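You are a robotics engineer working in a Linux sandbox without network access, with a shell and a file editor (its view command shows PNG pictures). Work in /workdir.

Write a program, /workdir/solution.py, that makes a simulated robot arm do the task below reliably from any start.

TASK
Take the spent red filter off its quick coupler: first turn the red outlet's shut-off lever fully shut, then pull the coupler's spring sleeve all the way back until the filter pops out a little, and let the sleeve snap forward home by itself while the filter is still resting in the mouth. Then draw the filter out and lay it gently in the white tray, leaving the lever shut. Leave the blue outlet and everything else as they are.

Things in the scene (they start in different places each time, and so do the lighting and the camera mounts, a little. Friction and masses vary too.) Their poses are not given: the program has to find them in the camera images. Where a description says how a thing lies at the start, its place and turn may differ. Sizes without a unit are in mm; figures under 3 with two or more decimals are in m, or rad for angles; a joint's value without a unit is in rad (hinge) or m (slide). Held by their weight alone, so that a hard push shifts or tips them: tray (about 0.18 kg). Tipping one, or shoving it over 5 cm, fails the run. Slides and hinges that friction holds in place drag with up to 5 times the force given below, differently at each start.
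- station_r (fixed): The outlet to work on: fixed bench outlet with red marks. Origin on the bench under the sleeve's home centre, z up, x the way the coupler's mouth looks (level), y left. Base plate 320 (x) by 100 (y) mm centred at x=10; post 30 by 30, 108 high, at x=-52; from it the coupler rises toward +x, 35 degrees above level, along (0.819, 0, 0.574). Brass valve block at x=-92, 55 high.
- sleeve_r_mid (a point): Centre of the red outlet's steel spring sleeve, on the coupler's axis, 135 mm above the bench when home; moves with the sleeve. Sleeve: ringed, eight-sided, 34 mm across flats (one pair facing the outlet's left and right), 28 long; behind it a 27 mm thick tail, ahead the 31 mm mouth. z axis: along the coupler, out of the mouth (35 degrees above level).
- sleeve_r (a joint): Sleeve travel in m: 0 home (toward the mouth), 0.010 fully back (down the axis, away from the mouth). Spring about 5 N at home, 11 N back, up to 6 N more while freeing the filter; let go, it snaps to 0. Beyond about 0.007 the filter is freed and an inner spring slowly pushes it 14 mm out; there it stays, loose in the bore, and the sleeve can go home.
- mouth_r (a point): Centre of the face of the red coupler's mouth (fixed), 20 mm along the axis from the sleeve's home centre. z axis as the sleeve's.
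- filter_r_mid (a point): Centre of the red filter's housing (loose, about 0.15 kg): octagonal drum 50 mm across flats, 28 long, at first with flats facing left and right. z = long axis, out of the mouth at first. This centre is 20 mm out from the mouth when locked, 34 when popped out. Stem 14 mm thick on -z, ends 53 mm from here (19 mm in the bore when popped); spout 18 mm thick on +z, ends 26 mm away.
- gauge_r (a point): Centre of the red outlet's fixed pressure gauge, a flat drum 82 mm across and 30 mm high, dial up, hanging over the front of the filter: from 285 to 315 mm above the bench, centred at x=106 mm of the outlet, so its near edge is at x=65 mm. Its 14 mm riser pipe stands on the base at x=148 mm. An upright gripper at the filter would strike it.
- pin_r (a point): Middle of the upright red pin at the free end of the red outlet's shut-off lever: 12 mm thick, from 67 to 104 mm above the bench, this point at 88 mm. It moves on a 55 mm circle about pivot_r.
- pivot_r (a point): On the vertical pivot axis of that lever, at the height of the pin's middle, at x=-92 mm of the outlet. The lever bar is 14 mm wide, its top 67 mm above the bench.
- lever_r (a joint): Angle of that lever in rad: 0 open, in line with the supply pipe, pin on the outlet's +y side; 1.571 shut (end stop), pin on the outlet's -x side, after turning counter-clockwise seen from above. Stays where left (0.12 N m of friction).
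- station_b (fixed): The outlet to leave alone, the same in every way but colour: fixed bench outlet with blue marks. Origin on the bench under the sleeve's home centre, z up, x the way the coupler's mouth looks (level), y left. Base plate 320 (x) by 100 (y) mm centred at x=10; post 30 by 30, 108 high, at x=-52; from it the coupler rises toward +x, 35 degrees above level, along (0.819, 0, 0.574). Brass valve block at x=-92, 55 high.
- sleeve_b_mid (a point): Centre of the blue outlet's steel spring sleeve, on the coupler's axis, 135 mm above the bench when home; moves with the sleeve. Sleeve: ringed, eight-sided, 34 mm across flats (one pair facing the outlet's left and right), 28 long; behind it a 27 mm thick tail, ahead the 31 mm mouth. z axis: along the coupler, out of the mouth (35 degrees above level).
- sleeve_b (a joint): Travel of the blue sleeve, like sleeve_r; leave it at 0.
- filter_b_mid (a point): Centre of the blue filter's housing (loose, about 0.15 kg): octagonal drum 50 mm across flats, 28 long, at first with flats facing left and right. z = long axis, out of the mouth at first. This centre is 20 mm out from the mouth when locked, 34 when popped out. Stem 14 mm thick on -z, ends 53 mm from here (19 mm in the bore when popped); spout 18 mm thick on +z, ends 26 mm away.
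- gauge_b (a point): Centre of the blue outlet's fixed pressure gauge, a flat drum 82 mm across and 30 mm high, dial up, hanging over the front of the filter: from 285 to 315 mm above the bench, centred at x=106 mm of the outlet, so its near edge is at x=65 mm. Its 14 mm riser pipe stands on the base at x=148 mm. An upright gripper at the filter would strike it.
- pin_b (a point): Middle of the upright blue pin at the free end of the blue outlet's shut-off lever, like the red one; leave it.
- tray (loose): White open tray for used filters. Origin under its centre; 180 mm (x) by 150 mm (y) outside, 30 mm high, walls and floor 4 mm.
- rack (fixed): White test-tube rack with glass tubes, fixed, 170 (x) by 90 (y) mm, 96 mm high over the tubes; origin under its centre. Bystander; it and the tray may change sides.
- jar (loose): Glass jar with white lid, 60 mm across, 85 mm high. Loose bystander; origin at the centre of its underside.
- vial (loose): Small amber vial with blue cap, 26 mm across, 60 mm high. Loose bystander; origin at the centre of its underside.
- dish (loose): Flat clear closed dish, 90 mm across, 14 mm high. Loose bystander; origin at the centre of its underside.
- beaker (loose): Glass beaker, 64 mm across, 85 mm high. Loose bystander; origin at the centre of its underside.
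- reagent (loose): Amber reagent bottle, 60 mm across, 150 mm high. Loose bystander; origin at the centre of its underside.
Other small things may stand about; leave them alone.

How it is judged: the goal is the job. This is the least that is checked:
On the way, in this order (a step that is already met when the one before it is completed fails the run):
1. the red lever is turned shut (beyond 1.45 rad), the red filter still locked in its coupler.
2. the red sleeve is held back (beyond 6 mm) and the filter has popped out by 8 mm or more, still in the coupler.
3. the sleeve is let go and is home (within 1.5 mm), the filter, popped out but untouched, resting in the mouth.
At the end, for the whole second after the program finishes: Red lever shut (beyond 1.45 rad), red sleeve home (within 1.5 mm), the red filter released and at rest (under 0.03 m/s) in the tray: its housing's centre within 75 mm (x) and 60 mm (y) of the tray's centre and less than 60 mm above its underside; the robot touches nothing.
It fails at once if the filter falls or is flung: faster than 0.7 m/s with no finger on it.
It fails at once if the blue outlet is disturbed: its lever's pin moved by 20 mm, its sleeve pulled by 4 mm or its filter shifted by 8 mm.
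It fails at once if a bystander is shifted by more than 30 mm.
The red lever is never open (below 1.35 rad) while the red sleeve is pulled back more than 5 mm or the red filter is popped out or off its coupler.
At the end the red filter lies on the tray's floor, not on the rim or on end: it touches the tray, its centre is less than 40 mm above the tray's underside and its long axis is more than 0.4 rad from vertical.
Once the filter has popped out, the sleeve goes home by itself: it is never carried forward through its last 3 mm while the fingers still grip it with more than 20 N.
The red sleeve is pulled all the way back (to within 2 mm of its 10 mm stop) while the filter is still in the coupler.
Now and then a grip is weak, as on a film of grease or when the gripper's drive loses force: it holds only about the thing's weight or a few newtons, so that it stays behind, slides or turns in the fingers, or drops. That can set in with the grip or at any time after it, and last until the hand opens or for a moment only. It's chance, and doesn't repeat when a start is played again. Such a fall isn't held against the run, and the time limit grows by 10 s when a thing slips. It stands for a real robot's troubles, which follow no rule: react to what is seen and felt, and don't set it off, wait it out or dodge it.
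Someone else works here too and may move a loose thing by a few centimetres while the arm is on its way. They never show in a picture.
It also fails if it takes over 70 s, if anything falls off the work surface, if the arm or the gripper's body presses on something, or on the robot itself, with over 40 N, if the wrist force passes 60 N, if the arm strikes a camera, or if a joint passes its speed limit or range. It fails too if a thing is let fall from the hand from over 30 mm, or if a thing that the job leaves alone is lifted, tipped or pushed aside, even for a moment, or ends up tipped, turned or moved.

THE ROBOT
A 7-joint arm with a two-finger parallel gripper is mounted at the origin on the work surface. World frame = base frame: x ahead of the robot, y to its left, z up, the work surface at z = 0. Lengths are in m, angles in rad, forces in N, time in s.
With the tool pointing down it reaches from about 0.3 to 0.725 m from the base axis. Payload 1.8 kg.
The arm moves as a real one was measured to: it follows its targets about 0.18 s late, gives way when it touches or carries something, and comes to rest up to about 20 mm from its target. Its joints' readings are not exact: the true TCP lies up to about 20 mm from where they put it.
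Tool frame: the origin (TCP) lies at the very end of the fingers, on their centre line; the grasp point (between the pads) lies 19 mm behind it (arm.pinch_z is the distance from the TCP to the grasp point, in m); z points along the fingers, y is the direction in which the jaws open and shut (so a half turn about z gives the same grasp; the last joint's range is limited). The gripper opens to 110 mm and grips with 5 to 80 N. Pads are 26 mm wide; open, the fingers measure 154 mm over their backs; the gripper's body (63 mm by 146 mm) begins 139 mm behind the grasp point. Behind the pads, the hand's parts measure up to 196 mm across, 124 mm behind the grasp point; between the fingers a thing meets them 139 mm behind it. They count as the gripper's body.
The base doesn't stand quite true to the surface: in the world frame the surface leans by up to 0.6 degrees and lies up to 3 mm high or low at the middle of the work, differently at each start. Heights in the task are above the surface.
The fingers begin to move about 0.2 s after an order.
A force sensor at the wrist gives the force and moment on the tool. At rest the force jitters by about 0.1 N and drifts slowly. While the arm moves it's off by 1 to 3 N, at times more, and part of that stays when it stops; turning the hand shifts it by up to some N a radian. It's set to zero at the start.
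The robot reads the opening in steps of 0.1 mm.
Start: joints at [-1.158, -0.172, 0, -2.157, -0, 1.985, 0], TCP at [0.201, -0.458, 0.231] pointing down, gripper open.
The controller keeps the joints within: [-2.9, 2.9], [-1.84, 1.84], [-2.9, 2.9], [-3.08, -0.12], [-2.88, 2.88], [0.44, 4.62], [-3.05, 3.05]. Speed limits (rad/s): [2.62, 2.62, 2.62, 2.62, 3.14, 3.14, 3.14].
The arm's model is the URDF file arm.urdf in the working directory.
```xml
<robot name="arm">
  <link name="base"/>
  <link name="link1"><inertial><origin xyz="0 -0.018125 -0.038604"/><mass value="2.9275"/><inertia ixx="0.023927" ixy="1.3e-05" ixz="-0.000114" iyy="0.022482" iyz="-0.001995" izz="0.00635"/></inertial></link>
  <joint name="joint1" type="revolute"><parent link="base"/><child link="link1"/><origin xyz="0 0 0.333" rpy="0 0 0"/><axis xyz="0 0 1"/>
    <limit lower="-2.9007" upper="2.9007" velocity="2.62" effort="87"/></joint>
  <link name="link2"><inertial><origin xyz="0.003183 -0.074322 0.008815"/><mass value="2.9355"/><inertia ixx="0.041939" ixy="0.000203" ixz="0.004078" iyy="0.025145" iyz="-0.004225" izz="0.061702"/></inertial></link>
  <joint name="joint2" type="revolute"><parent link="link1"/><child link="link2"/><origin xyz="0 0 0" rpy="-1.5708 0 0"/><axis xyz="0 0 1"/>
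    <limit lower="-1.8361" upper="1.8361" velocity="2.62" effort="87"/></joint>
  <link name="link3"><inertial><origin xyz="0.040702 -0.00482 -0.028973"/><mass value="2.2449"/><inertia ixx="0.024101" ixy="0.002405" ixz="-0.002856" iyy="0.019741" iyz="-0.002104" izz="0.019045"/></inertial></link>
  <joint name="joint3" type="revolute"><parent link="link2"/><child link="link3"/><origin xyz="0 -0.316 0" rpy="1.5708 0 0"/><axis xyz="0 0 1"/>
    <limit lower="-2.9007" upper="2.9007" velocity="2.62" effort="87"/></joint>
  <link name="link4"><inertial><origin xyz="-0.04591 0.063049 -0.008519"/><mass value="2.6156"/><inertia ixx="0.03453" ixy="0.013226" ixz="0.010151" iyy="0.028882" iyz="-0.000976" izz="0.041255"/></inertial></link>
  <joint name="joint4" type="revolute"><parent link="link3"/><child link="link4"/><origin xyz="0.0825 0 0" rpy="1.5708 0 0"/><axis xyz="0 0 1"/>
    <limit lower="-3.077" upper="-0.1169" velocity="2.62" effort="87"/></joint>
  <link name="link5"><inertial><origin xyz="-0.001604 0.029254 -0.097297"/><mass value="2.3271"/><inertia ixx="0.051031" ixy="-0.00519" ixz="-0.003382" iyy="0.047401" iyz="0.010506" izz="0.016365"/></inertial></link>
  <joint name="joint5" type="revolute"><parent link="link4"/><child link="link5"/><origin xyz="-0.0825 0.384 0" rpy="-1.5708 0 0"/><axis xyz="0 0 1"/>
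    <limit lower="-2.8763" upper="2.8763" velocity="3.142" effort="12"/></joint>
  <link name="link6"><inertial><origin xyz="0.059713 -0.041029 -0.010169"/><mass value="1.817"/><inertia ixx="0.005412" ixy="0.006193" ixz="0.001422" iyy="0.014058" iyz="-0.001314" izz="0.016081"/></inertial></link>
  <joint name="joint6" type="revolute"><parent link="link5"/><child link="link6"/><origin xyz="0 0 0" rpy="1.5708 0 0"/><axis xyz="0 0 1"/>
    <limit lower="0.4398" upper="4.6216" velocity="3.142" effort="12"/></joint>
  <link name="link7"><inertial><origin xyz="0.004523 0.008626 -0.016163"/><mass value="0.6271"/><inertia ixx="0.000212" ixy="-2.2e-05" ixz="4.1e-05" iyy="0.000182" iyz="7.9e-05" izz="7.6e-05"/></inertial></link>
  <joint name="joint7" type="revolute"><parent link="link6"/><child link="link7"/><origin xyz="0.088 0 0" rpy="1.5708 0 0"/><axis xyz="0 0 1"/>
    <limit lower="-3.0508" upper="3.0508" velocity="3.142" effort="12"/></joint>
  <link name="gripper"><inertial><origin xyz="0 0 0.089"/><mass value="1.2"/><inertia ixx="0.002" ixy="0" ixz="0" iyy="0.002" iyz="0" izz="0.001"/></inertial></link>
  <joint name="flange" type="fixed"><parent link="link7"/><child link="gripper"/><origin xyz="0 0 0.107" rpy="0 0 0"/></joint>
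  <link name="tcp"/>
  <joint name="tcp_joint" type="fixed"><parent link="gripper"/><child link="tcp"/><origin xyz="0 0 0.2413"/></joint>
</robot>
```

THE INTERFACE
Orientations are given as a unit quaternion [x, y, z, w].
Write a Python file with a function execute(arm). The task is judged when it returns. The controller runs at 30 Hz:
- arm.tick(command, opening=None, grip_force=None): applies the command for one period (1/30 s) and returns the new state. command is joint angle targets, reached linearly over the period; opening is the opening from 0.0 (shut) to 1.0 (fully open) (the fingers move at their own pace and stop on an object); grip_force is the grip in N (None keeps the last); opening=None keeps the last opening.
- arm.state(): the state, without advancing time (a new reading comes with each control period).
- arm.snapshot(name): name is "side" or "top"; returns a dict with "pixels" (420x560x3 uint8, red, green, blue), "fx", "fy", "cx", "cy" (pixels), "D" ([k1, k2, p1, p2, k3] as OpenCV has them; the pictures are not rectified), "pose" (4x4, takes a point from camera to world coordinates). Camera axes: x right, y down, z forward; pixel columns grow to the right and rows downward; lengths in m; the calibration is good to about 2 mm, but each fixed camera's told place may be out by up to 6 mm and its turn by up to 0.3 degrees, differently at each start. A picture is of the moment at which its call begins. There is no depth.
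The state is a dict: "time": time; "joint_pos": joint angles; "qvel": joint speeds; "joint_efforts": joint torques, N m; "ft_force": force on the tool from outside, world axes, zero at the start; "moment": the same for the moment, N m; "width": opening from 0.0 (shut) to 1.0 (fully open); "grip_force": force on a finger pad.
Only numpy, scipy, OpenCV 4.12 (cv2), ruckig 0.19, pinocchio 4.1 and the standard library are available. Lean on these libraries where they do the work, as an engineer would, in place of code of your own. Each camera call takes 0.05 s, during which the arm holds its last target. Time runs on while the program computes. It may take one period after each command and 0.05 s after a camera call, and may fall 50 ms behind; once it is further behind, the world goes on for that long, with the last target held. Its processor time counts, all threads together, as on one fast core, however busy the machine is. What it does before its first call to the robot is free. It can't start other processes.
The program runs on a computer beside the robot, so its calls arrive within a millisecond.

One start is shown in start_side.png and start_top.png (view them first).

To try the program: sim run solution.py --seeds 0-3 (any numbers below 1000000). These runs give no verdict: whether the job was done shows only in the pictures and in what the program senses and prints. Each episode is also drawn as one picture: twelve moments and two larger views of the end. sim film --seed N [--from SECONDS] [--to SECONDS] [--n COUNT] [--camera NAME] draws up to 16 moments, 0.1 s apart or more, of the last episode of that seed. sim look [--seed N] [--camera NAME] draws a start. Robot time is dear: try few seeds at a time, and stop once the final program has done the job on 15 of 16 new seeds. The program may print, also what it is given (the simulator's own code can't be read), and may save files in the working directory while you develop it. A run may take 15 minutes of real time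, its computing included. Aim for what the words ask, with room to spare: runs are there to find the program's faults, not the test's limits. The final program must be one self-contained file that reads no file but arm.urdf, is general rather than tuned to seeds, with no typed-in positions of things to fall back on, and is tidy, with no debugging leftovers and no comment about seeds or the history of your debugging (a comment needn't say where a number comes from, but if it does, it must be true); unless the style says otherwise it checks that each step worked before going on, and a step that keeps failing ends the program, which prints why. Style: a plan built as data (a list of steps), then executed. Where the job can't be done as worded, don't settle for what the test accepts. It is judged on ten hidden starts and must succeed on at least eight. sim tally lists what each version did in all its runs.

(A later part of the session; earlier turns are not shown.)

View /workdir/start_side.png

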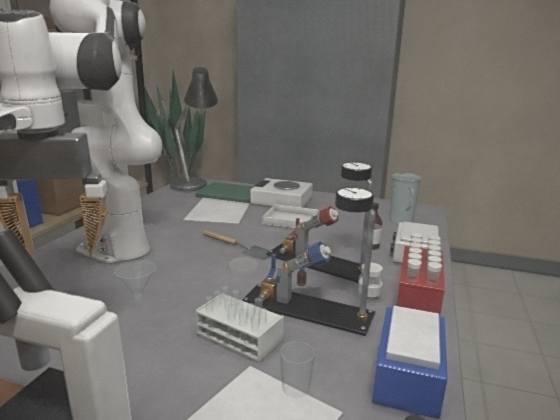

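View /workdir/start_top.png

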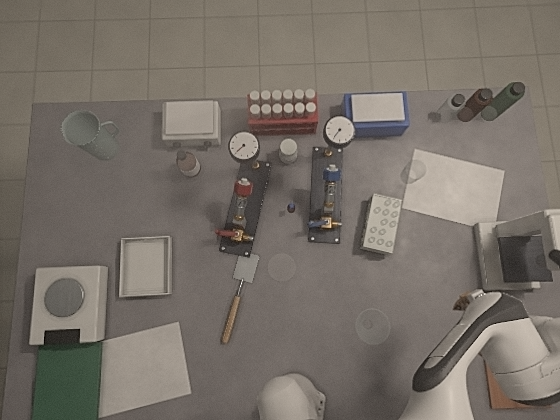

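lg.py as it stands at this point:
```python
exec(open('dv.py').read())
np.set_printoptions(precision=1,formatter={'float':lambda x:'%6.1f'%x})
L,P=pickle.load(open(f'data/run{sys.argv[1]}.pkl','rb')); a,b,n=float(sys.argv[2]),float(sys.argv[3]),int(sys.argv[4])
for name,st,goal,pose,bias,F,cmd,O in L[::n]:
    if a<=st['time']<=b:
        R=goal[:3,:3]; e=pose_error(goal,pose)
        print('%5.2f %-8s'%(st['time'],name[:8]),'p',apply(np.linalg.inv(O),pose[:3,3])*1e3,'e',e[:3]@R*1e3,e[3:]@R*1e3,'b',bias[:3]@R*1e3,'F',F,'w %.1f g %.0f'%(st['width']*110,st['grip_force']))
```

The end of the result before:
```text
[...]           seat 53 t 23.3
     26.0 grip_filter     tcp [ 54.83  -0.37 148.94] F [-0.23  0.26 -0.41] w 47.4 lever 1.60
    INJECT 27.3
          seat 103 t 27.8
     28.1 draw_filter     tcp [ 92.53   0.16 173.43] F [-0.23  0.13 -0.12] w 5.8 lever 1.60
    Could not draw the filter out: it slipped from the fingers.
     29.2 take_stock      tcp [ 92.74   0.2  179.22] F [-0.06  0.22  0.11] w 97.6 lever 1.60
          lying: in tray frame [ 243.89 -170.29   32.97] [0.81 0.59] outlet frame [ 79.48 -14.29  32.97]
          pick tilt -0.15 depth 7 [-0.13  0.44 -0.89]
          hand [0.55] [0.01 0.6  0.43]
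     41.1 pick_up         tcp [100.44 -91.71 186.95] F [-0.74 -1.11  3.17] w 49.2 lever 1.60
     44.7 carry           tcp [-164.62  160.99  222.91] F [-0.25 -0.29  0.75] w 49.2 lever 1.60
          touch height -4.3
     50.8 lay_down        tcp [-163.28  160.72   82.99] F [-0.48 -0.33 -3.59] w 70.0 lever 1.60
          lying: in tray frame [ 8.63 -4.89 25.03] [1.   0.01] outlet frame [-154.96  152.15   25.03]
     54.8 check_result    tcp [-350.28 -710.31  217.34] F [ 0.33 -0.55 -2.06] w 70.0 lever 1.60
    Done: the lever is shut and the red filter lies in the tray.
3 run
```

```bash
cd /workdir; python3 lg.py 17 36.3 38.2 3; cat p_job.py; sed -n '/^class Robot/,/^def outlet_cloud/p' p_robot.py
```

```text
36.33 pick_up  p [  44.3  -51.9  117.4] e [   0.0   -2.8   24.3] [   5.9   -3.8   -9.2] b [  -1.5   -3.2    4.3] F [  -0.1   -0.0   -0.2] w 66.0 g 0
36.42 pick_up  p [  47.8  -47.0  107.2] e [  -0.1   -2.5   23.9] [   7.6   -4.7   -8.9] b [  -1.5   -3.4    4.6] F [  -0.2   -0.2   -0.4] w 66.0 g 0
36.52 pick_up  p [  51.3  -42.0   97.1] e [  -0.0   -2.2   23.6] [   9.1   -5.6   -8.5] b [  -1.5   -3.5    4.9] F [   0.7   -0.3   -0.2] w 66.0 g 0
36.62 pick_up  p [  54.7  -36.8   87.1] e [   0.2   -2.1   23.2] [  10.5   -6.2   -8.1] b [  -1.5   -3.7    5.2] F [   0.6    0.1   -0.7] w 66.0 g 0
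36.73 pick_up  p [  57.9  -31.5   77.1] e [   0.6   -1.9   22.2] [  11.9   -6.6   -7.7] b [  -1.5   -3.8    5.4] F [   0.5   -0.4    0.3] w 66.0 g 0
36.83 pick_up  p [  61.1  -26.4   67.2] e [   0.8   -1.9   20.5] [  13.5   -7.1   -7.2] b [  -1.4   -3.9    5.6] F [  -0.4   -0.2   -0.1] w 66.0 g 0
36.92 pick_up  p [  64.3  -21.7   57.5] e [   0.8   -1.7   17.9] [  14.9   -7.6   -6.9] b [  -1.4   -4.0    5.8] F [   0.6   -0.1    0.0] w 66.0 g 0
37.02 pick_up  p [  67.4  -17.5   48.4] e [   0.5   -1.5   14.3] [  16.2   -8.3   -6.6] b [  -1.3   -4.1    6.0] F [  -0.2    0.4    0.1] w 66.0 g 0
37.12 pick_up  p [  70.3  -13.9   40.3] e [   0.1   -1.2   10.2] [  17.2   -9.1   -6.3] b [  -1.3   -4.2    6.0] F [   0.2   -0.1    0.0] w 66.0 g 0
37.23 pick_up  p [  72.8  -11.0   33.4] e [  -0.3   -0.8    5.9] [  17.8   -9.8   -6.1] b [  -1.3   -4.3    6.0] F [   0.1    0.1    0.3] w 66.0 g 0
37.33 pick_up  p [  75.0   -8.7   28.2] e [  -0.6   -0.3    1.9] [  18.0  -10.3   -5.9] b [  -1.3   -4.3    5.9] F [   0.0   -0.2    0.5] w 66.0 g 0
37.42 pick_up  p [  76.8   -6.9   25.4] e [  -0.4    0.6   -0.8] [  16.9   -9.8   -6.1] b [  -1.4   -4.3    5.7] F [  -0.6    0.5   -5.2] w 66.0 g 4
37.52 pick_up  p [  78.8   -5.3   26.9] e [   1.3    1.6    0.3] [  -2.9    2.5    0.2] b [   0.0    0.0    0.0] F [  -0.8   -0.1   -2.0] w 66.0 g 1
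37.62 pick_up  p [  79.3   -5.1   27.2] e [   1.5    2.1    0.4] [  -2.1    1.0    5.0] b [   0.0    0.0    0.0] F [   0.0    0.2   -0.7] w 66.0 g 0
37.73 pick_up  p [  79.5   -5.0   27.4] e [   1.7    2.4    0.4] [   1.6   -4.0    7.8] b [   0.0    0.0    0.0] F [  -0.2    0.1   -0.4] w 66.0 g 0
37.83 pick_up  p [  79.6   -4.9   27.5] e [   1.8    2.5    0.4] [   3.4   -6.5    8.6] b [   0.0    0.0    0.0] F [  -0.1   -0.1   -0.2] w 66.0 g 0
37.92 pick_up  p [  79.6   -4.8   27.5] e [   1.9    2.5    0.4] [   4.0   -7.2    9.0] b [   0.0    0.0    0.0] F [  -0.0    0.1   -0.2] w 66.0 g 0
38.02 pick_up  p [  79.6   -4.8   27.5] e [   1.9    2.5    0.4] [   4.1   -7.4    9.4] b [   0.0    0.0    0.0] F [  -0.0    0.2   -0.3] w 66.0 g 0
38.12 pick_up  p [  79.6   -4.8   27.5] e [   1.9    2.5    0.4] [   4.1   -7.4    9.5] b [   0.0    0.0    0.0] F [  -0.0    0.1   -0.2] w 66.0 g 0
# ---------------------------------------------------------------- the job

PIN_SIZE, SLEEVE_SIZE, FILTER_SIZE = 0.012, 0.034, 0.050
SHUT = np.pi / 2
TRAVEL_HEIGHT = 0.22
LOOKOUT = tool((0.35, 0, TRAVEL_HEIGHT + 0.02))      # here the arm hides neither side of the bench
STEM_OUT = 0.073         # the housing's place on the coupler's axis at which its stem leaves the mouth
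DRAWN = 0.092
WIDE = 0.10              # the opening with which the fingers pass the filter
EMPTY = 0.008            # an opening below which the fingers hold no part of the filter


@dataclass
class Pick:
    above: np.ndarray
    grasp: np.ndarray
    opening: float
    tilt: float
    depth: float


class Job:
    """What is known so far, and the actions of the plan. An action that did not work raises StepFailed."""

    def __init__(self, arm):
        self.scene = Scene(Kinematics())
        self.robot = Robot(arm, self.scene)
        self.home = self.robot.goal
        self.first_top = self.tray = self.lever = None
        self.filter_is = "in the mouth"         # or "in the hand", or "lying"
        self.grasp_tilt, self.grasp_depth = 0.0, PAD_CENTRE - 0.003     # the filter droops in the bore
        self.grasp_ahead = 0.013                # from the middle of the filter's length to the fingers
        self.tray_yaw = 0.0
        self.touched_early = False
        self.blocked_ways = []                  # directions from which the lying filter could not be reached

    # ---- poses and paths

    def at_coupler(self, along, depth):
        """Tool pose square to the coupler, `along` its axis from the sleeve's home, the tips `depth` past it."""
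        return shifted(self.scene.outlet() @ tool(COUPLER[:3, 3], tilt=SLOPE), along, 0, depth)

    def at_pin(self, angle, z=0.078):
        """Upright tool pose at the lever's pin, with y pointing the way that shuts the lever."""
        return self.scene.outlet() @ tool(pin_point(angle, z), angle - SHUT)

    def at_tray(self, height, yaw):
        """Tool pose that holds the filter level, `height` above the middle of the tray's floor."""
        centre = (self.grasp_ahead * np.cos(yaw), 0, TRAY_WALL + FILTER_SIZE / 2 + height)
        return shifted(self.tray @ tool(centre, yaw, self.grasp_tilt), z=self.grasp_depth)

    def obstacles(self):
        blue = np.concatenate([outlet_cloud(), lever_cloud(0), lever_cloud(0.4),
                               apply(COUPLER, prism(0.027, (0.026, 0.04, 0.054, 0.066), 10))])
        red = np.concatenate([outlet_cloud(), lever_cloud(self.lever)])
        return np.concatenate([apply(self.scene.outlet("blue"), blue), apply(self.scene.outlet(), red)])

    def route(self, goal):
        """How far to swing in toward the robot's base on the way to a pose, and the clearance that this leaves."""
        robot, cloud = self.robot, self.obstacles()
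        middle = (goal[:3, 3] + robot.goal[:3, 3]) / 2 * (1, 1, 0)
        radius = np.linalg.norm(middle)
        bows = [middle * (r / radius - 1) for r in np.arange(max(radius, 0.34), 0.335, -0.03)]
        gaps = np.array([clearance(cloud, path(robot.goal, goal, np.linspace(0.1, 1, 13), bow),
                                   robot.opening or robot.width, self.filter_is == "in the hand") for bow in bows])
        best = np.argmax(gaps >= min(0.05, gaps.max() - 0.003))
        if not robot.can_follow(path(robot.goal, goal, np.linspace(0, 1, 25), bows[best])):
            return bows[best], 0.0
        return bows[best], gaps[best]

    def travel(self, goal, speed=0.3):
        bow, gap = self.route(goal)
        if gap < 0.005:
            raise StepFailed("there is no free way for the hand")
        self.robot.move(goal, speed, bow)

    # ---- looking

    def sight_hand(self, cameras=("top", "side")):
        """Correct the estimate of the joints' errors from pictures of the fingers, if they show well enough."""
        robot, scene = self.robot, self.scene
        before = scene.x.copy(), list(scene.sightings)
        seen = min(fit_hand(scene, robot.look(cameras, 2), robot.joints, robot.width)) > 0.45
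        if not seen:
            scene.x, scene.sightings = before
        robot.rebase()
        return seen

    def sight_filter(self):
        return find_filter_on_axis(self.scene, self.robot.look(("top",))["top"])

    def filter_has_popped(self):
        return (self.sight_filter() or 0) > (FILTER_LOCKED + FILTER_POPPED) / 2 - 0.001

    def filter_is_in_mouth(self):
        """From above, a filter that fell on the base plate looks much the same; the side picture decides."""
        top, side = self.robot.look().values()
        place = find_filter_on_axis(self.scene, top)
        if place is None:
            return False
        seated = shifted(self.scene.outlet() @ COUPLER, z=place)
        sight_line = seated[:3, 3] - top.pose[:3, 3]
        fallen = frame(sight_line * (0.033 - seated[2, 3]) / sight_line[2]) @ seated
        return best_housing_pose(self.scene, side, [seated])[1] + 0.1 > best_housing_pose(self.scene, side, [fallen])[1]

    def sight_tray(self):
        """Look again for the tray, which may have been moved; returns whether it was seen."""
        found = [find_tray(self.scene, picture, self.tray) for picture in self.robot.look().values()]
        tray, score = max(found, key=lambda pair: pair[1])
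        if score > 0.5:
            self.tray = tray
        return score > 0.5

    def sight_lying_filter(self):
        """Move the arm out of the picture, and find the filter on the bench or in the tray."""
        robot = self.robot
        robot.move(raised(robot.goal, max(TRAVEL_HEIGHT - 0.04 - robot.goal[2, 3], 0)))
        self.travel(self.home, 0.4)
        robot.wait(0.3)
        self.sight_tray()
        lying = find_loose_filter(self.scene, robot.look(("top",), 2)["top"], self.first_top)
        if lying is None:
            raise StepFailed("the filter is not to be seen lying anywhere")
        return lying

    def in_tray(self, lying):
        centre = apply(np.linalg.inv(self.tray), lying[:3, 3])
        return bool(np.all(np.abs(centre[:2]) < TRAY_SIZE[:2] / 2 - 0.022))

    # ---- getting ready

    def survey(self):
        self.scene.sightings = []
        pictures = self.robot.look(shots=2)
        if min(fit_outlets(self.scene, pictures)) < 0.25:
            raise StepFailed("the outlets don't match their model")
        self.robot.rebase()
        self.first_top = pictures["top"]
        self.lever, score = find_lever(self.scene, self.first_top)
        if score < 0.3:
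            raise StepFailed("the red lever is not to be seen")
        self.tray, score = find_tray(self.scene, self.first_top)
        if score < 0.55:
            raise StepFailed("the tray is not to be seen")

    def calibrate_hand(self):
        """Show the fingers to both cameras, close to where they will work."""
        for along, depth, lean in ((0.0, -0.085, 0.0), (0.025, -0.085, 0.2), (-0.02, -0.12, 0.1)):
            pose = self.at_coupler(along, depth) @ frame(rotvec=(0, lean, 0))
            if self.route(pose)[1] > 0.005:
                self.travel(pose, 0.35)
                self.robot.settle(0.015)
                if self.sight_hand():
                    return
        raise StepFailed("the fingers are not to be seen")

    # ---- the lever

    def grip_pin(self):
        robot = self.robot
        robot.opening = 0.05
        robot.move(self.at_pin(self.lever, 0.15))
        robot.settle(0.008)
        self.sight_hand(("side",))
        robot.tare()
        robot.move(self.at_pin(self.lever), 0.08, limit=10)
        robot.settle(0.003)
        robot.close_on(PIN_SIZE, 20, "pin")

    def held_lever_angle(self):
        x, y, _ = apply(np.linalg.inv(self.scene.outlet()), shifted(self.robot.pose, z=-0.01)[:3, 3]) - PIVOT
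        return np.arctan2(-x, y)

    def turn_lever(self):
        """Lead the pin round its circle until the end stop is felt."""
        robot = self.robot
        angle, speed, stalled = self.held_lever_angle(), 0.0, 0
        while stalled < 4:
            if angle > SHUT + 1.0 or np.linalg.norm(robot.force) > 35:
                raise StepFailed(f"the lever's end stop was not felt (angle {self.lever:.2f} rad)")
            speed = min(speed + 2 * DT, np.clip(2 * (SHUT - self.lever), 0.35, 0.8))
            angle += speed * DT
            goal = shifted(self.at_pin(min(angle, SHUT)), y=LEVER_RADIUS * max(angle - SHUT, 0))
            robot.tick(goal, stiff=Y + 0.5 * (X + Z), soft=0.5 * (X + Z), gain=2.0)
            if not robot.grips(PIN_SIZE):
                raise StepFailed("the pin slipped from the fingers")
            self.lever = self.held_lever_angle()
            stalled = stalled + 1 if self.lever > SHUT - 0.08 and robot.force[1] < -16 else 0
        robot.halt()
        self.lever = self.held_lever_angle()
        if self.lever < SHUT - 0.08:
            raise StepFailed("the lever came back off its end stop")

    def leave_pin(self):
        robot = self.robot
        robot.halt()
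        robot.release(0.05)
        robot.move(raised(robot.goal, max(0.16 - robot.goal[2, 3], 0)))

    # ---- the sleeve

    def grip_sleeve(self):
        robot = self.robot
        robot.opening = WIDE
        robot.move(self.at_coupler(-0.003, -0.055))
        robot.settle(0.008)
        self.sight_hand()
        robot.tare()
        robot.move(self.at_coupler(-0.003, PAD_CENTRE), 0.08, limit=10)
        robot.settle()
        robot.close_on(SLEEVE_SIZE, 60, "sleeve")

    def pull_toward(self, force):
        """One period of pulling down the coupler's axis, the pull tending to `force`."""
        robot = self.robot
        robot.push[0] = max(robot.push[0] - DT * np.clip(2.5 * (force - robot.force[0]), -25, 18), -40)
        robot.tick(stiff=NO_AXES, soft=Y + Z)

    def pull_sleeve(self):
        """Pull harder than the springs can answer, so against the stop, and hold until the filter is out."""
        robot = self.robot
        start, at_stop = shifted(robot.pose, z=-PAD_CENTRE), 0
        for _ in range(round(7 / DT)):
            self.pull_toward(25)
            travelled = (start - shifted(robot.pose, z=-PAD_CENTRE))[:3, 3] @ start[:3, 0]
            if travelled > 0.018 or not robot.grips(SLEEVE_SIZE):
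                raise StepFailed("the fingers slid on the sleeve")
            at_stop = at_stop + 1 if robot.force[0] > 22 and travelled > 0.007 else 0
            if at_stop >= 20 and at_stop % 10 == 0 and self.filter_has_popped():
                return
        raise StepFailed("the filter didn't pop out")

    def let_sleeve_go(self):
        """Open the fingers while they still hold the sleeve back, so that it goes home by its own spring."""
        robot = self.robot
        for _ in range(round(2 / DT)):
            if robot.force[0] < 16:
                break
            self.pull_toward(12)
        held_at, width = robot.joints, robot.width
        robot.opening = WIDE
        for _ in range(round(1 / DT)):
            robot.wait(DT)
            if robot.width > width + 0.0005 or robot.force[0] < 2:
                break
        robot.halt(held_at)
        robot.release(WIDE)

    def check_popped(self):
        if not self.filter_has_popped():
            raise StepFailed("the filter isn't resting, popped out, in the mouth")

    # ---- the filter

    def grip_filter(self):
        robot = self.robot
        place = self.sight_filter()
        if place is None:
            raise StepFailed("the filter isn't in the mouth")
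        robot.tare()
        robot.move(self.at_coupler(max(place, FILTER_POPPED) - 0.001, PAD_CENTRE + 0.003), 0.09, limit=10)
        robot.settle()
        try:
            robot.close_on(FILTER_SIZE, 50, "filter")
        finally:
            if robot.width < EMPTY:
                self.filter_is = "lying"

    def draw_filter(self):
        """Draw along the axis, giving way sideways, and lift once the stem is seen to be out."""
        robot = self.robot
        along = (robot.pose[:3, 3] - self.at_coupler(0, 0)[:3, 3]) @ robot.goal[:3, 0]
        robot.least_width = FILTER_SIZE - 0.01
        robot.move(shifted(robot.goal, x=DRAWN - along), 0.035, limit=20, stiff=X, soft=Y + Z, gain=2.0)
< truncated lines 294-317 >
...3, -0.06), 0.15)
            robot.wait(0.2)
            if self.filter_is_in_mouth():
                return
        self.filter_is = "lying"

    def plan_pick(self, lying):
        """A way to grip the lying filter, the hand leaning as little as the outlets and the tray allow."""
        robot = self.robot
        cloud, options = np.concatenate([self.obstacles(), apply(self.tray, rim_cloud())]), []
        yaw = np.arctan2(lying[1, 2], lying[0, 2])
        leans = (0, -0.15, 0.15, -0.3, 0.3, -0.45, 0.45, -0.62, 0.62)
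        for turn, tilt, roll in product((0, np.pi), leans, leans):
            opening = 0.075 if abs(roll) < 0.2 else 0.066
            centred = frame(lying[:3, 3], (0, 0, yaw + turn)) @ frame(rotvec=(roll, 0, 0)) @ tool((0, 0, 0), tilt=tilt)
            x_rise, y_rise, z_fall = np.abs(centred[2, :3])
            depth = min(PAD_CENTRE, (0.022 - 0.013 * x_rise - opening / 2 * y_rise) / z_fall)
            if depth < 0.003 or any(way @ centred[:3, 2] > np.cos(0.28) for way in self.blocked_ways):
                continue
            grasp = shifted(centred, z=depth)
            above = shifted(grasp, z=(grasp[2, 3] - 0.19) / z_fall)
            gap = clearance(cloud, path(above, grasp, np.linspace(0, 1, 7)), opening)
            if gap > 0.005:
                cost = abs(tilt) + abs(roll) - 70 * min(gap, 0.025) - 60 * min(depth, 0.012)
                cost += 0.05 * np.linalg.norm(pose_error(grasp, robot.goal)[3:])
                options.append((cost, Pick(above, grasp, opening, tilt, depth)))
        for _, pick in sorted(options, key=lambda option: option[0])[:20]:
            robot.opening = pick.opening
            for back in (0.0, 0.12):
                entry = frame(-back * self.scene.outlet()[:3, 0]) @ raised(pick.above, back / 6)
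                legs = [path(a, b, np.linspace(0, 1, n)) for a, b, n in
                        ((robot.goal, entry, 25), (entry, pick.above, 6), (pick.above, pick.grasp, 6))]
                if (clearance(cloud, legs[1], pick.opening) > 0.008 and self.route(entry)[1] > 0.02
                        and robot.can_follow(sum(legs, []))):
                    return entry, pick
        raise StepFailed("the hand can't get at the filter where it lies")

    def pick_up(self):
        robot = self.robot
        lying = self.sight_lying_filter()
        if self.in_tray(lying):
            return
        entry, pick = self.plan_pick(lying)
        self.travel(entry, 0.4)
        robot.move(pick.above, 0.15)
        robot.settle(0.006)
        self.sight_hand(("side",))
        robot.tare()
        try:
            robot.move(pick.grasp, 0.08, limit=6)
            robot.settle()
            robot.close_on(FILTER_SIZE, 50, "filter")
            self.filter_is, robot.least_width = "in the hand", EMPTY
            self.grasp_tilt, self.grasp_depth, self.grasp_ahead = pick.tilt, pick.depth - 0.002, 0.0
        finally:
            if self.filter_is == "lying":
                if robot.opening:
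                    self.blocked_ways.append(pick.grasp[:3, 2])
                robot.release(pick.opening)
            robot.move(pick.above, 0.15)
            robot.move(entry, 0.2)

    def carry(self):
        robot = self.robot
        robot.tare()
        if not self.sight_tray():
            self.travel(LOOKOUT)
            robot.wait(0.2)
            if not self.sight_tray():
                raise StepFailed("the tray is not to be seen")
        height = TRAVEL_HEIGHT - 0.02
        yaws = sorted((0, np.pi), key=lambda yaw: np.linalg.norm(pose_error(self.at_tray(height, yaw), robot.goal)[3:]))
        for self.tray_yaw in yaws:
            if self.route(self.at_tray(height, self.tray_yaw))[1] > 0.005:
                break
        self.travel(self.at_tray(height, self.tray_yaw))
        robot.settle(0.015)

    def lower(self, force, lowest, drag=0.0):
        """Creep down until the wrist feels `force`; returns the filter's height over the floor, if held as taken."""
        robot = self.robot
        while True:
            height = robot.pose[2, 3] - self.at_tray(0, self.tray_yaw)[2, 3]
            if (robot.goal[:3, :3] @ robot.force)[2] > force or height < lowest:
                return height
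            robot.tick(raised(shifted(robot.goal, x=drag * 0.025 * DT), -0.025 * DT))

    def lay_down(self):
        """Lower the filter until the floor is felt, and only then open the fingers."""
        robot = self.robot
        self.sight_tray()
        robot.move(self.at_tray(0.045, self.tray_yaw), 0.18, limit=10)
        robot.settle(0.006)
        robot.tare()
        height = self.lower(3.5, -0.02)
        if height > 0.013 and not self.touched_early:
            self.touched_early = True
            raise StepFailed("it touched too early, perhaps on the rim")
        if height > 0.013:
            robot.grip = 8.0    # the filter hangs low or askew: a light grip lets the floor push it straight
            height = self.lower(12, 0.004, drag=0.7)
        if not -0.02 < height < 0.024:
            raise StepFailed("the tray's floor was not felt where it should be")
        robot.wait(0.2)
        robot.release(0.07)
        self.filter_is = "lying"
        robot.move(raised(robot.goal, 0.07), 0.12)

    def check_result(self):
        if not self.in_tray(self.sight_lying_filter()):
            raise StepFailed("the filter isn't lying in the tray")


# ---------------------------------------------------------------- the plan

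@dataclass(frozen=True)
class Step:
    name: str
    action: Callable
    recover: Optional[Callable] = None      # run after a failure ...
    resume: Optional[str] = None            # ... before going back to this step (by default the same one)
    filter_is: Optional[str] = None         # the step applies only while the filter is here


MAX_FAILURES = 3
PLAN = [
    Step("find the outlets, the lever and the tray", Job.survey),
    Step("find the fingers", Job.calibrate_hand),
    Step("grip the pin", Job.grip_pin, Job.leave_pin),
    Step("turn the lever shut", Job.turn_lever, Job.leave_pin, "grip the pin"),
    Step("let go of the pin", Job.leave_pin),
    Step("grip the sleeve", Job.grip_sleeve, Job.let_sleeve_go),
    Step("pull the sleeve back", Job.pull_sleeve, Job.let_sleeve_go, "grip the sleeve"),
    Step("let the sleeve snap home", Job.let_sleeve_go),
    Step("see that the filter has popped out", Job.check_popped, None, "grip the sleeve"),
    Step("grip the filter", Job.grip_filter, Job.take_stock, "grip the filter", "in the mouth"),
    Step("draw the filter out", Job.draw_filter, Job.take_stock, "grip the filter", "in the mouth"),
    Step("pick up the fallen filter", Job.pick_up, Job.take_stock, "grip the filter", "lying"),
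    Step("carry the filter to the tray", Job.carry, Job.take_stock, "grip the filter", "in the hand"),
    Step("lay the filter down", Job.lay_down, Job.take_stock, "grip the filter", "in the hand"),
    Step("check that the filter is in the tray", Job.check_result, None, "grip the filter"),
]


def execute(arm):
    job = Job(arm)
    names = [step.name for step in PLAN]
    failures = Counter()
    index = 0
    while index < len(PLAN):
        step = PLAN[index]
        try:
            if step.filter_is in (None, job.filter_is):
                step.action(job)
            index += 1
        except StepFailed as reason:
            failures[step.name] += 1
            print(f"Could not {step.name}: {reason}.")
            try:
                if step.recover:
                    step.recover(job)
            except StepFailed as further_reason:
                print(f"While recovering: {further_reason}.")
            if failures[step.name] >= MAX_FAILURES:
                print(f"Giving up: '{step.name}' failed {MAX_FAILURES} times.")
                return
            index = names.index(step.resume or step.name)
    print("Done: the lever is shut and the red filter lies in the tray.")
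class Robot:
    """Cartesian control of the soft arm.

    The joints' target is the goal plus a bias, which integrates the tracking error along the tool axes that
    are `stiff`, and gives way to the wrist force along those that are `soft`. The command leads the target
    by what it takes to overcome friction and to `push` with a force, given in tool axes."""

    def __init__(self, arm, scene):
        self.arm, self.scene = arm, scene
        self.state = arm.state()
        self.command = self.target = self.joints
        self.sliding = np.zeros(7)      # from -1 to 1: the way each joint's target has last been moving
        self.bias, self.push = np.zeros(6), np.zeros(3)
        self.forces = deque([np.array(self.state["ft_force"])], maxlen=6)
        self.force_zero = np.zeros(3)
        self.opening, self.grip = MAX_OPENING, 20.0
        self.least_width = None     # while a thing is carried: the opening below which it is lost
        self.rebase()

    def rebase(self):
        """Restate the goal in terms of the latest estimate of the joints' errors, leaving the command as it is."""
        self.goal = displaced(self.scene.hand(self.target), -self.bias)
        self.goals = deque([self.goal] * LAG_TICKS, maxlen=LAG_TICKS)

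    @property
    def joints(self):
        return np.array(self.state["joint_pos"])

    @property
    def pose(self):
        return self.scene.hand(self.joints)

    @property
    def width(self):
        return self.state["width"] * MAX_OPENING

    @property
    def force(self):
        """Force on the tool since the last taring, in tool axes."""
        return (np.mean(list(self.forces)[-2:], axis=0) - self.force_zero) @ self.goal[:3, :3]

    def grips(self, size):
        return abs(self.width + PAD_GIVE - size) < 0.004

    def tare(self):
        self.force_zero = np.mean(self.forces, axis=0)

    def tick(self, goal=None, stiff=ALL_AXES, soft=NO_AXES, gain=0.6):
        if goal is not None:
            self.goal = goal
        R = self.goal[:3, :3]
        pose = self.pose
        error = np.mean([pose_error(self.goals[i], pose) for i in (1, 3, 5)], axis=0)
        load = self.force - np.clip(self.force, -1.5, 1.5)
        rate = np.clip(gain * (error[:3] @ R), -0.025, 0.025) * stiff + 0.002 * load * soft
        self.bias[:3] = np.clip(self.bias[:3] + DT * R @ rate, -0.04, 0.04)
        if np.all(stiff):
            self.bias[3:] = np.clip(self.bias[3:] + DT * np.clip(0.7 * gain * error[3:], -0.08, 0.08), -0.1, 0.1)
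        kinematics, offsets = self.scene.kinematics, self.scene.x[Scene.JOINTS]
        target = kinematics.inverse(displaced(self.goal, self.bias), self.target + offsets) - offsets
        self.sliding = np.clip(self.sliding + (target - self.target) / 0.003, -1, 1)
        self.target = target
        self.goals.append(displaced(self.scene.hand(self.target), -self.bias))
        wanted = self.target + kinematics.lead(self.target, self.sliding, R @ self.push)
        step = np.clip(wanted, kinematics.low - 0.04, kinematics.high + 0.04) - self.command
        self.command = self.command + step / max(1, np.abs(step).max() / (MAX_JOINT_SPEED * DT))
        self.state = self.arm.tick(self.command, self.opening / MAX_OPENING, self.grip)
        self.forces.append(np.array(self.state["ft_force"]))
        if self.least_width and self.width < self.least_width:
            self.least_width = None
            raise StepFailed("it slipped from the fingers")

    def wait(self, seconds, stiff=NO_AXES, soft=NO_AXES):
        for _ in range(round(seconds / DT)):
            self.tick(stiff=stiff, soft=soft)

    def can_follow(self, poses):
        """Whether the joints can take the tool through some poses, starting from where they are."""
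        kinematics, q = self.scene.kinematics, self.target
        for T in poses:
            q = kinematics.inverse(T, q)
            error = pose_error(T, kinematics.forward(q))
            if np.linalg.norm(error[:3]) > 0.002 or np.linalg.norm(error[3:]) > 0.15:
                return False
        return True

    def move(self, goal, speed=0.25, bow=(0, 0, 0), limit=18.0, **axes):
        """Move to a pose; a force beyond `limit` stops the arm and fails the step."""
        delta = pose_error(goal, self.goal)
        if np.abs(delta).max() < 1e-4:
            return
        distance = np.linalg.norm(delta[:3]) + np.linalg.norm(bow)
        duration = max(0.35 + distance / speed, 0.35 + np.linalg.norm(delta[3:]) / 1.0)
        for T in path(self.goal, goal, progress(duration), bow):
            self.tick(T, **axes)
            if np.linalg.norm(self.force) > limit:
                self.halt()
                raise StepFailed("the hand met something on its way")

    def halt(self, joints=None):
        """Make the present joints (or given ones close to them) the target, which takes off any load."""
        self.target = self.joints if joints is None else joints
        self.bias, self.push, self.sliding = np.zeros(6), np.zeros(3), np.zeros(7)
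        self.rebase()
        self.wait(0.3)

    def settle(self, tolerance=0.0025, timeout=1.5):
        """Work off the error that joint friction leaves, and come to rest."""
        places = deque(maxlen=5)
        for i in range(round(timeout / DT)):
            places.append(self.pose[:3, 3])
            error = np.linalg.norm(self.goal[:3, 3] - places[-1])
            resting = np.linalg.norm(places[-1] - places[0]) < 0.0006
            if error < tolerance and resting and i >= LAG_TICKS:
                return
            self.tick(gain=0.0 if error < tolerance else 2.0 if resting else 1.0)
        self.wait(0.2)
        if np.linalg.norm(pose_error(self.goal, self.pose)[:3]) > tolerance + 0.005:
            raise StepFailed("the arm doesn't reach its goal")

    def close_on(self, size, grip, what):
        """Close the fingers gently, centre the hand on what they meet, then squeeze; a weak grip is taken again."""
        self.tare()
        for _ in range(3):
            self.opening, self.grip = 0.0, 8.0
            self.wait(0.5, soft=Y)
            self.grip = grip
            self.wait(0.5, soft=Y)
            if not self.grips(size):
                raise StepFailed(f"the fingers closed to {1000 * self.width:.0f} mm, not on the {what}")
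            if self.state["grip_force"] > grip / 2:
                return
            print(f"The grip on the {what} is weak.")
            self.release(size + 0.025)
            self.wait(0.2)
        raise StepFailed(f"the grip on the {what} stays weak")

    def release(self, opening):
        self.least_width, self.opening = None, opening
        self.wait(0.4)
        for _ in range(30):
            if self.width > opening - 0.004:
                return
            self.wait(DT)
        raise StepFailed("the fingers don't open")

    def look(self, cameras=("top", "side"), shots=1):
        return {name: Picture(name, [self.arm.snapshot(name) for _ in range(shots)]) for name in cameras}


def outlet_cloud():
```

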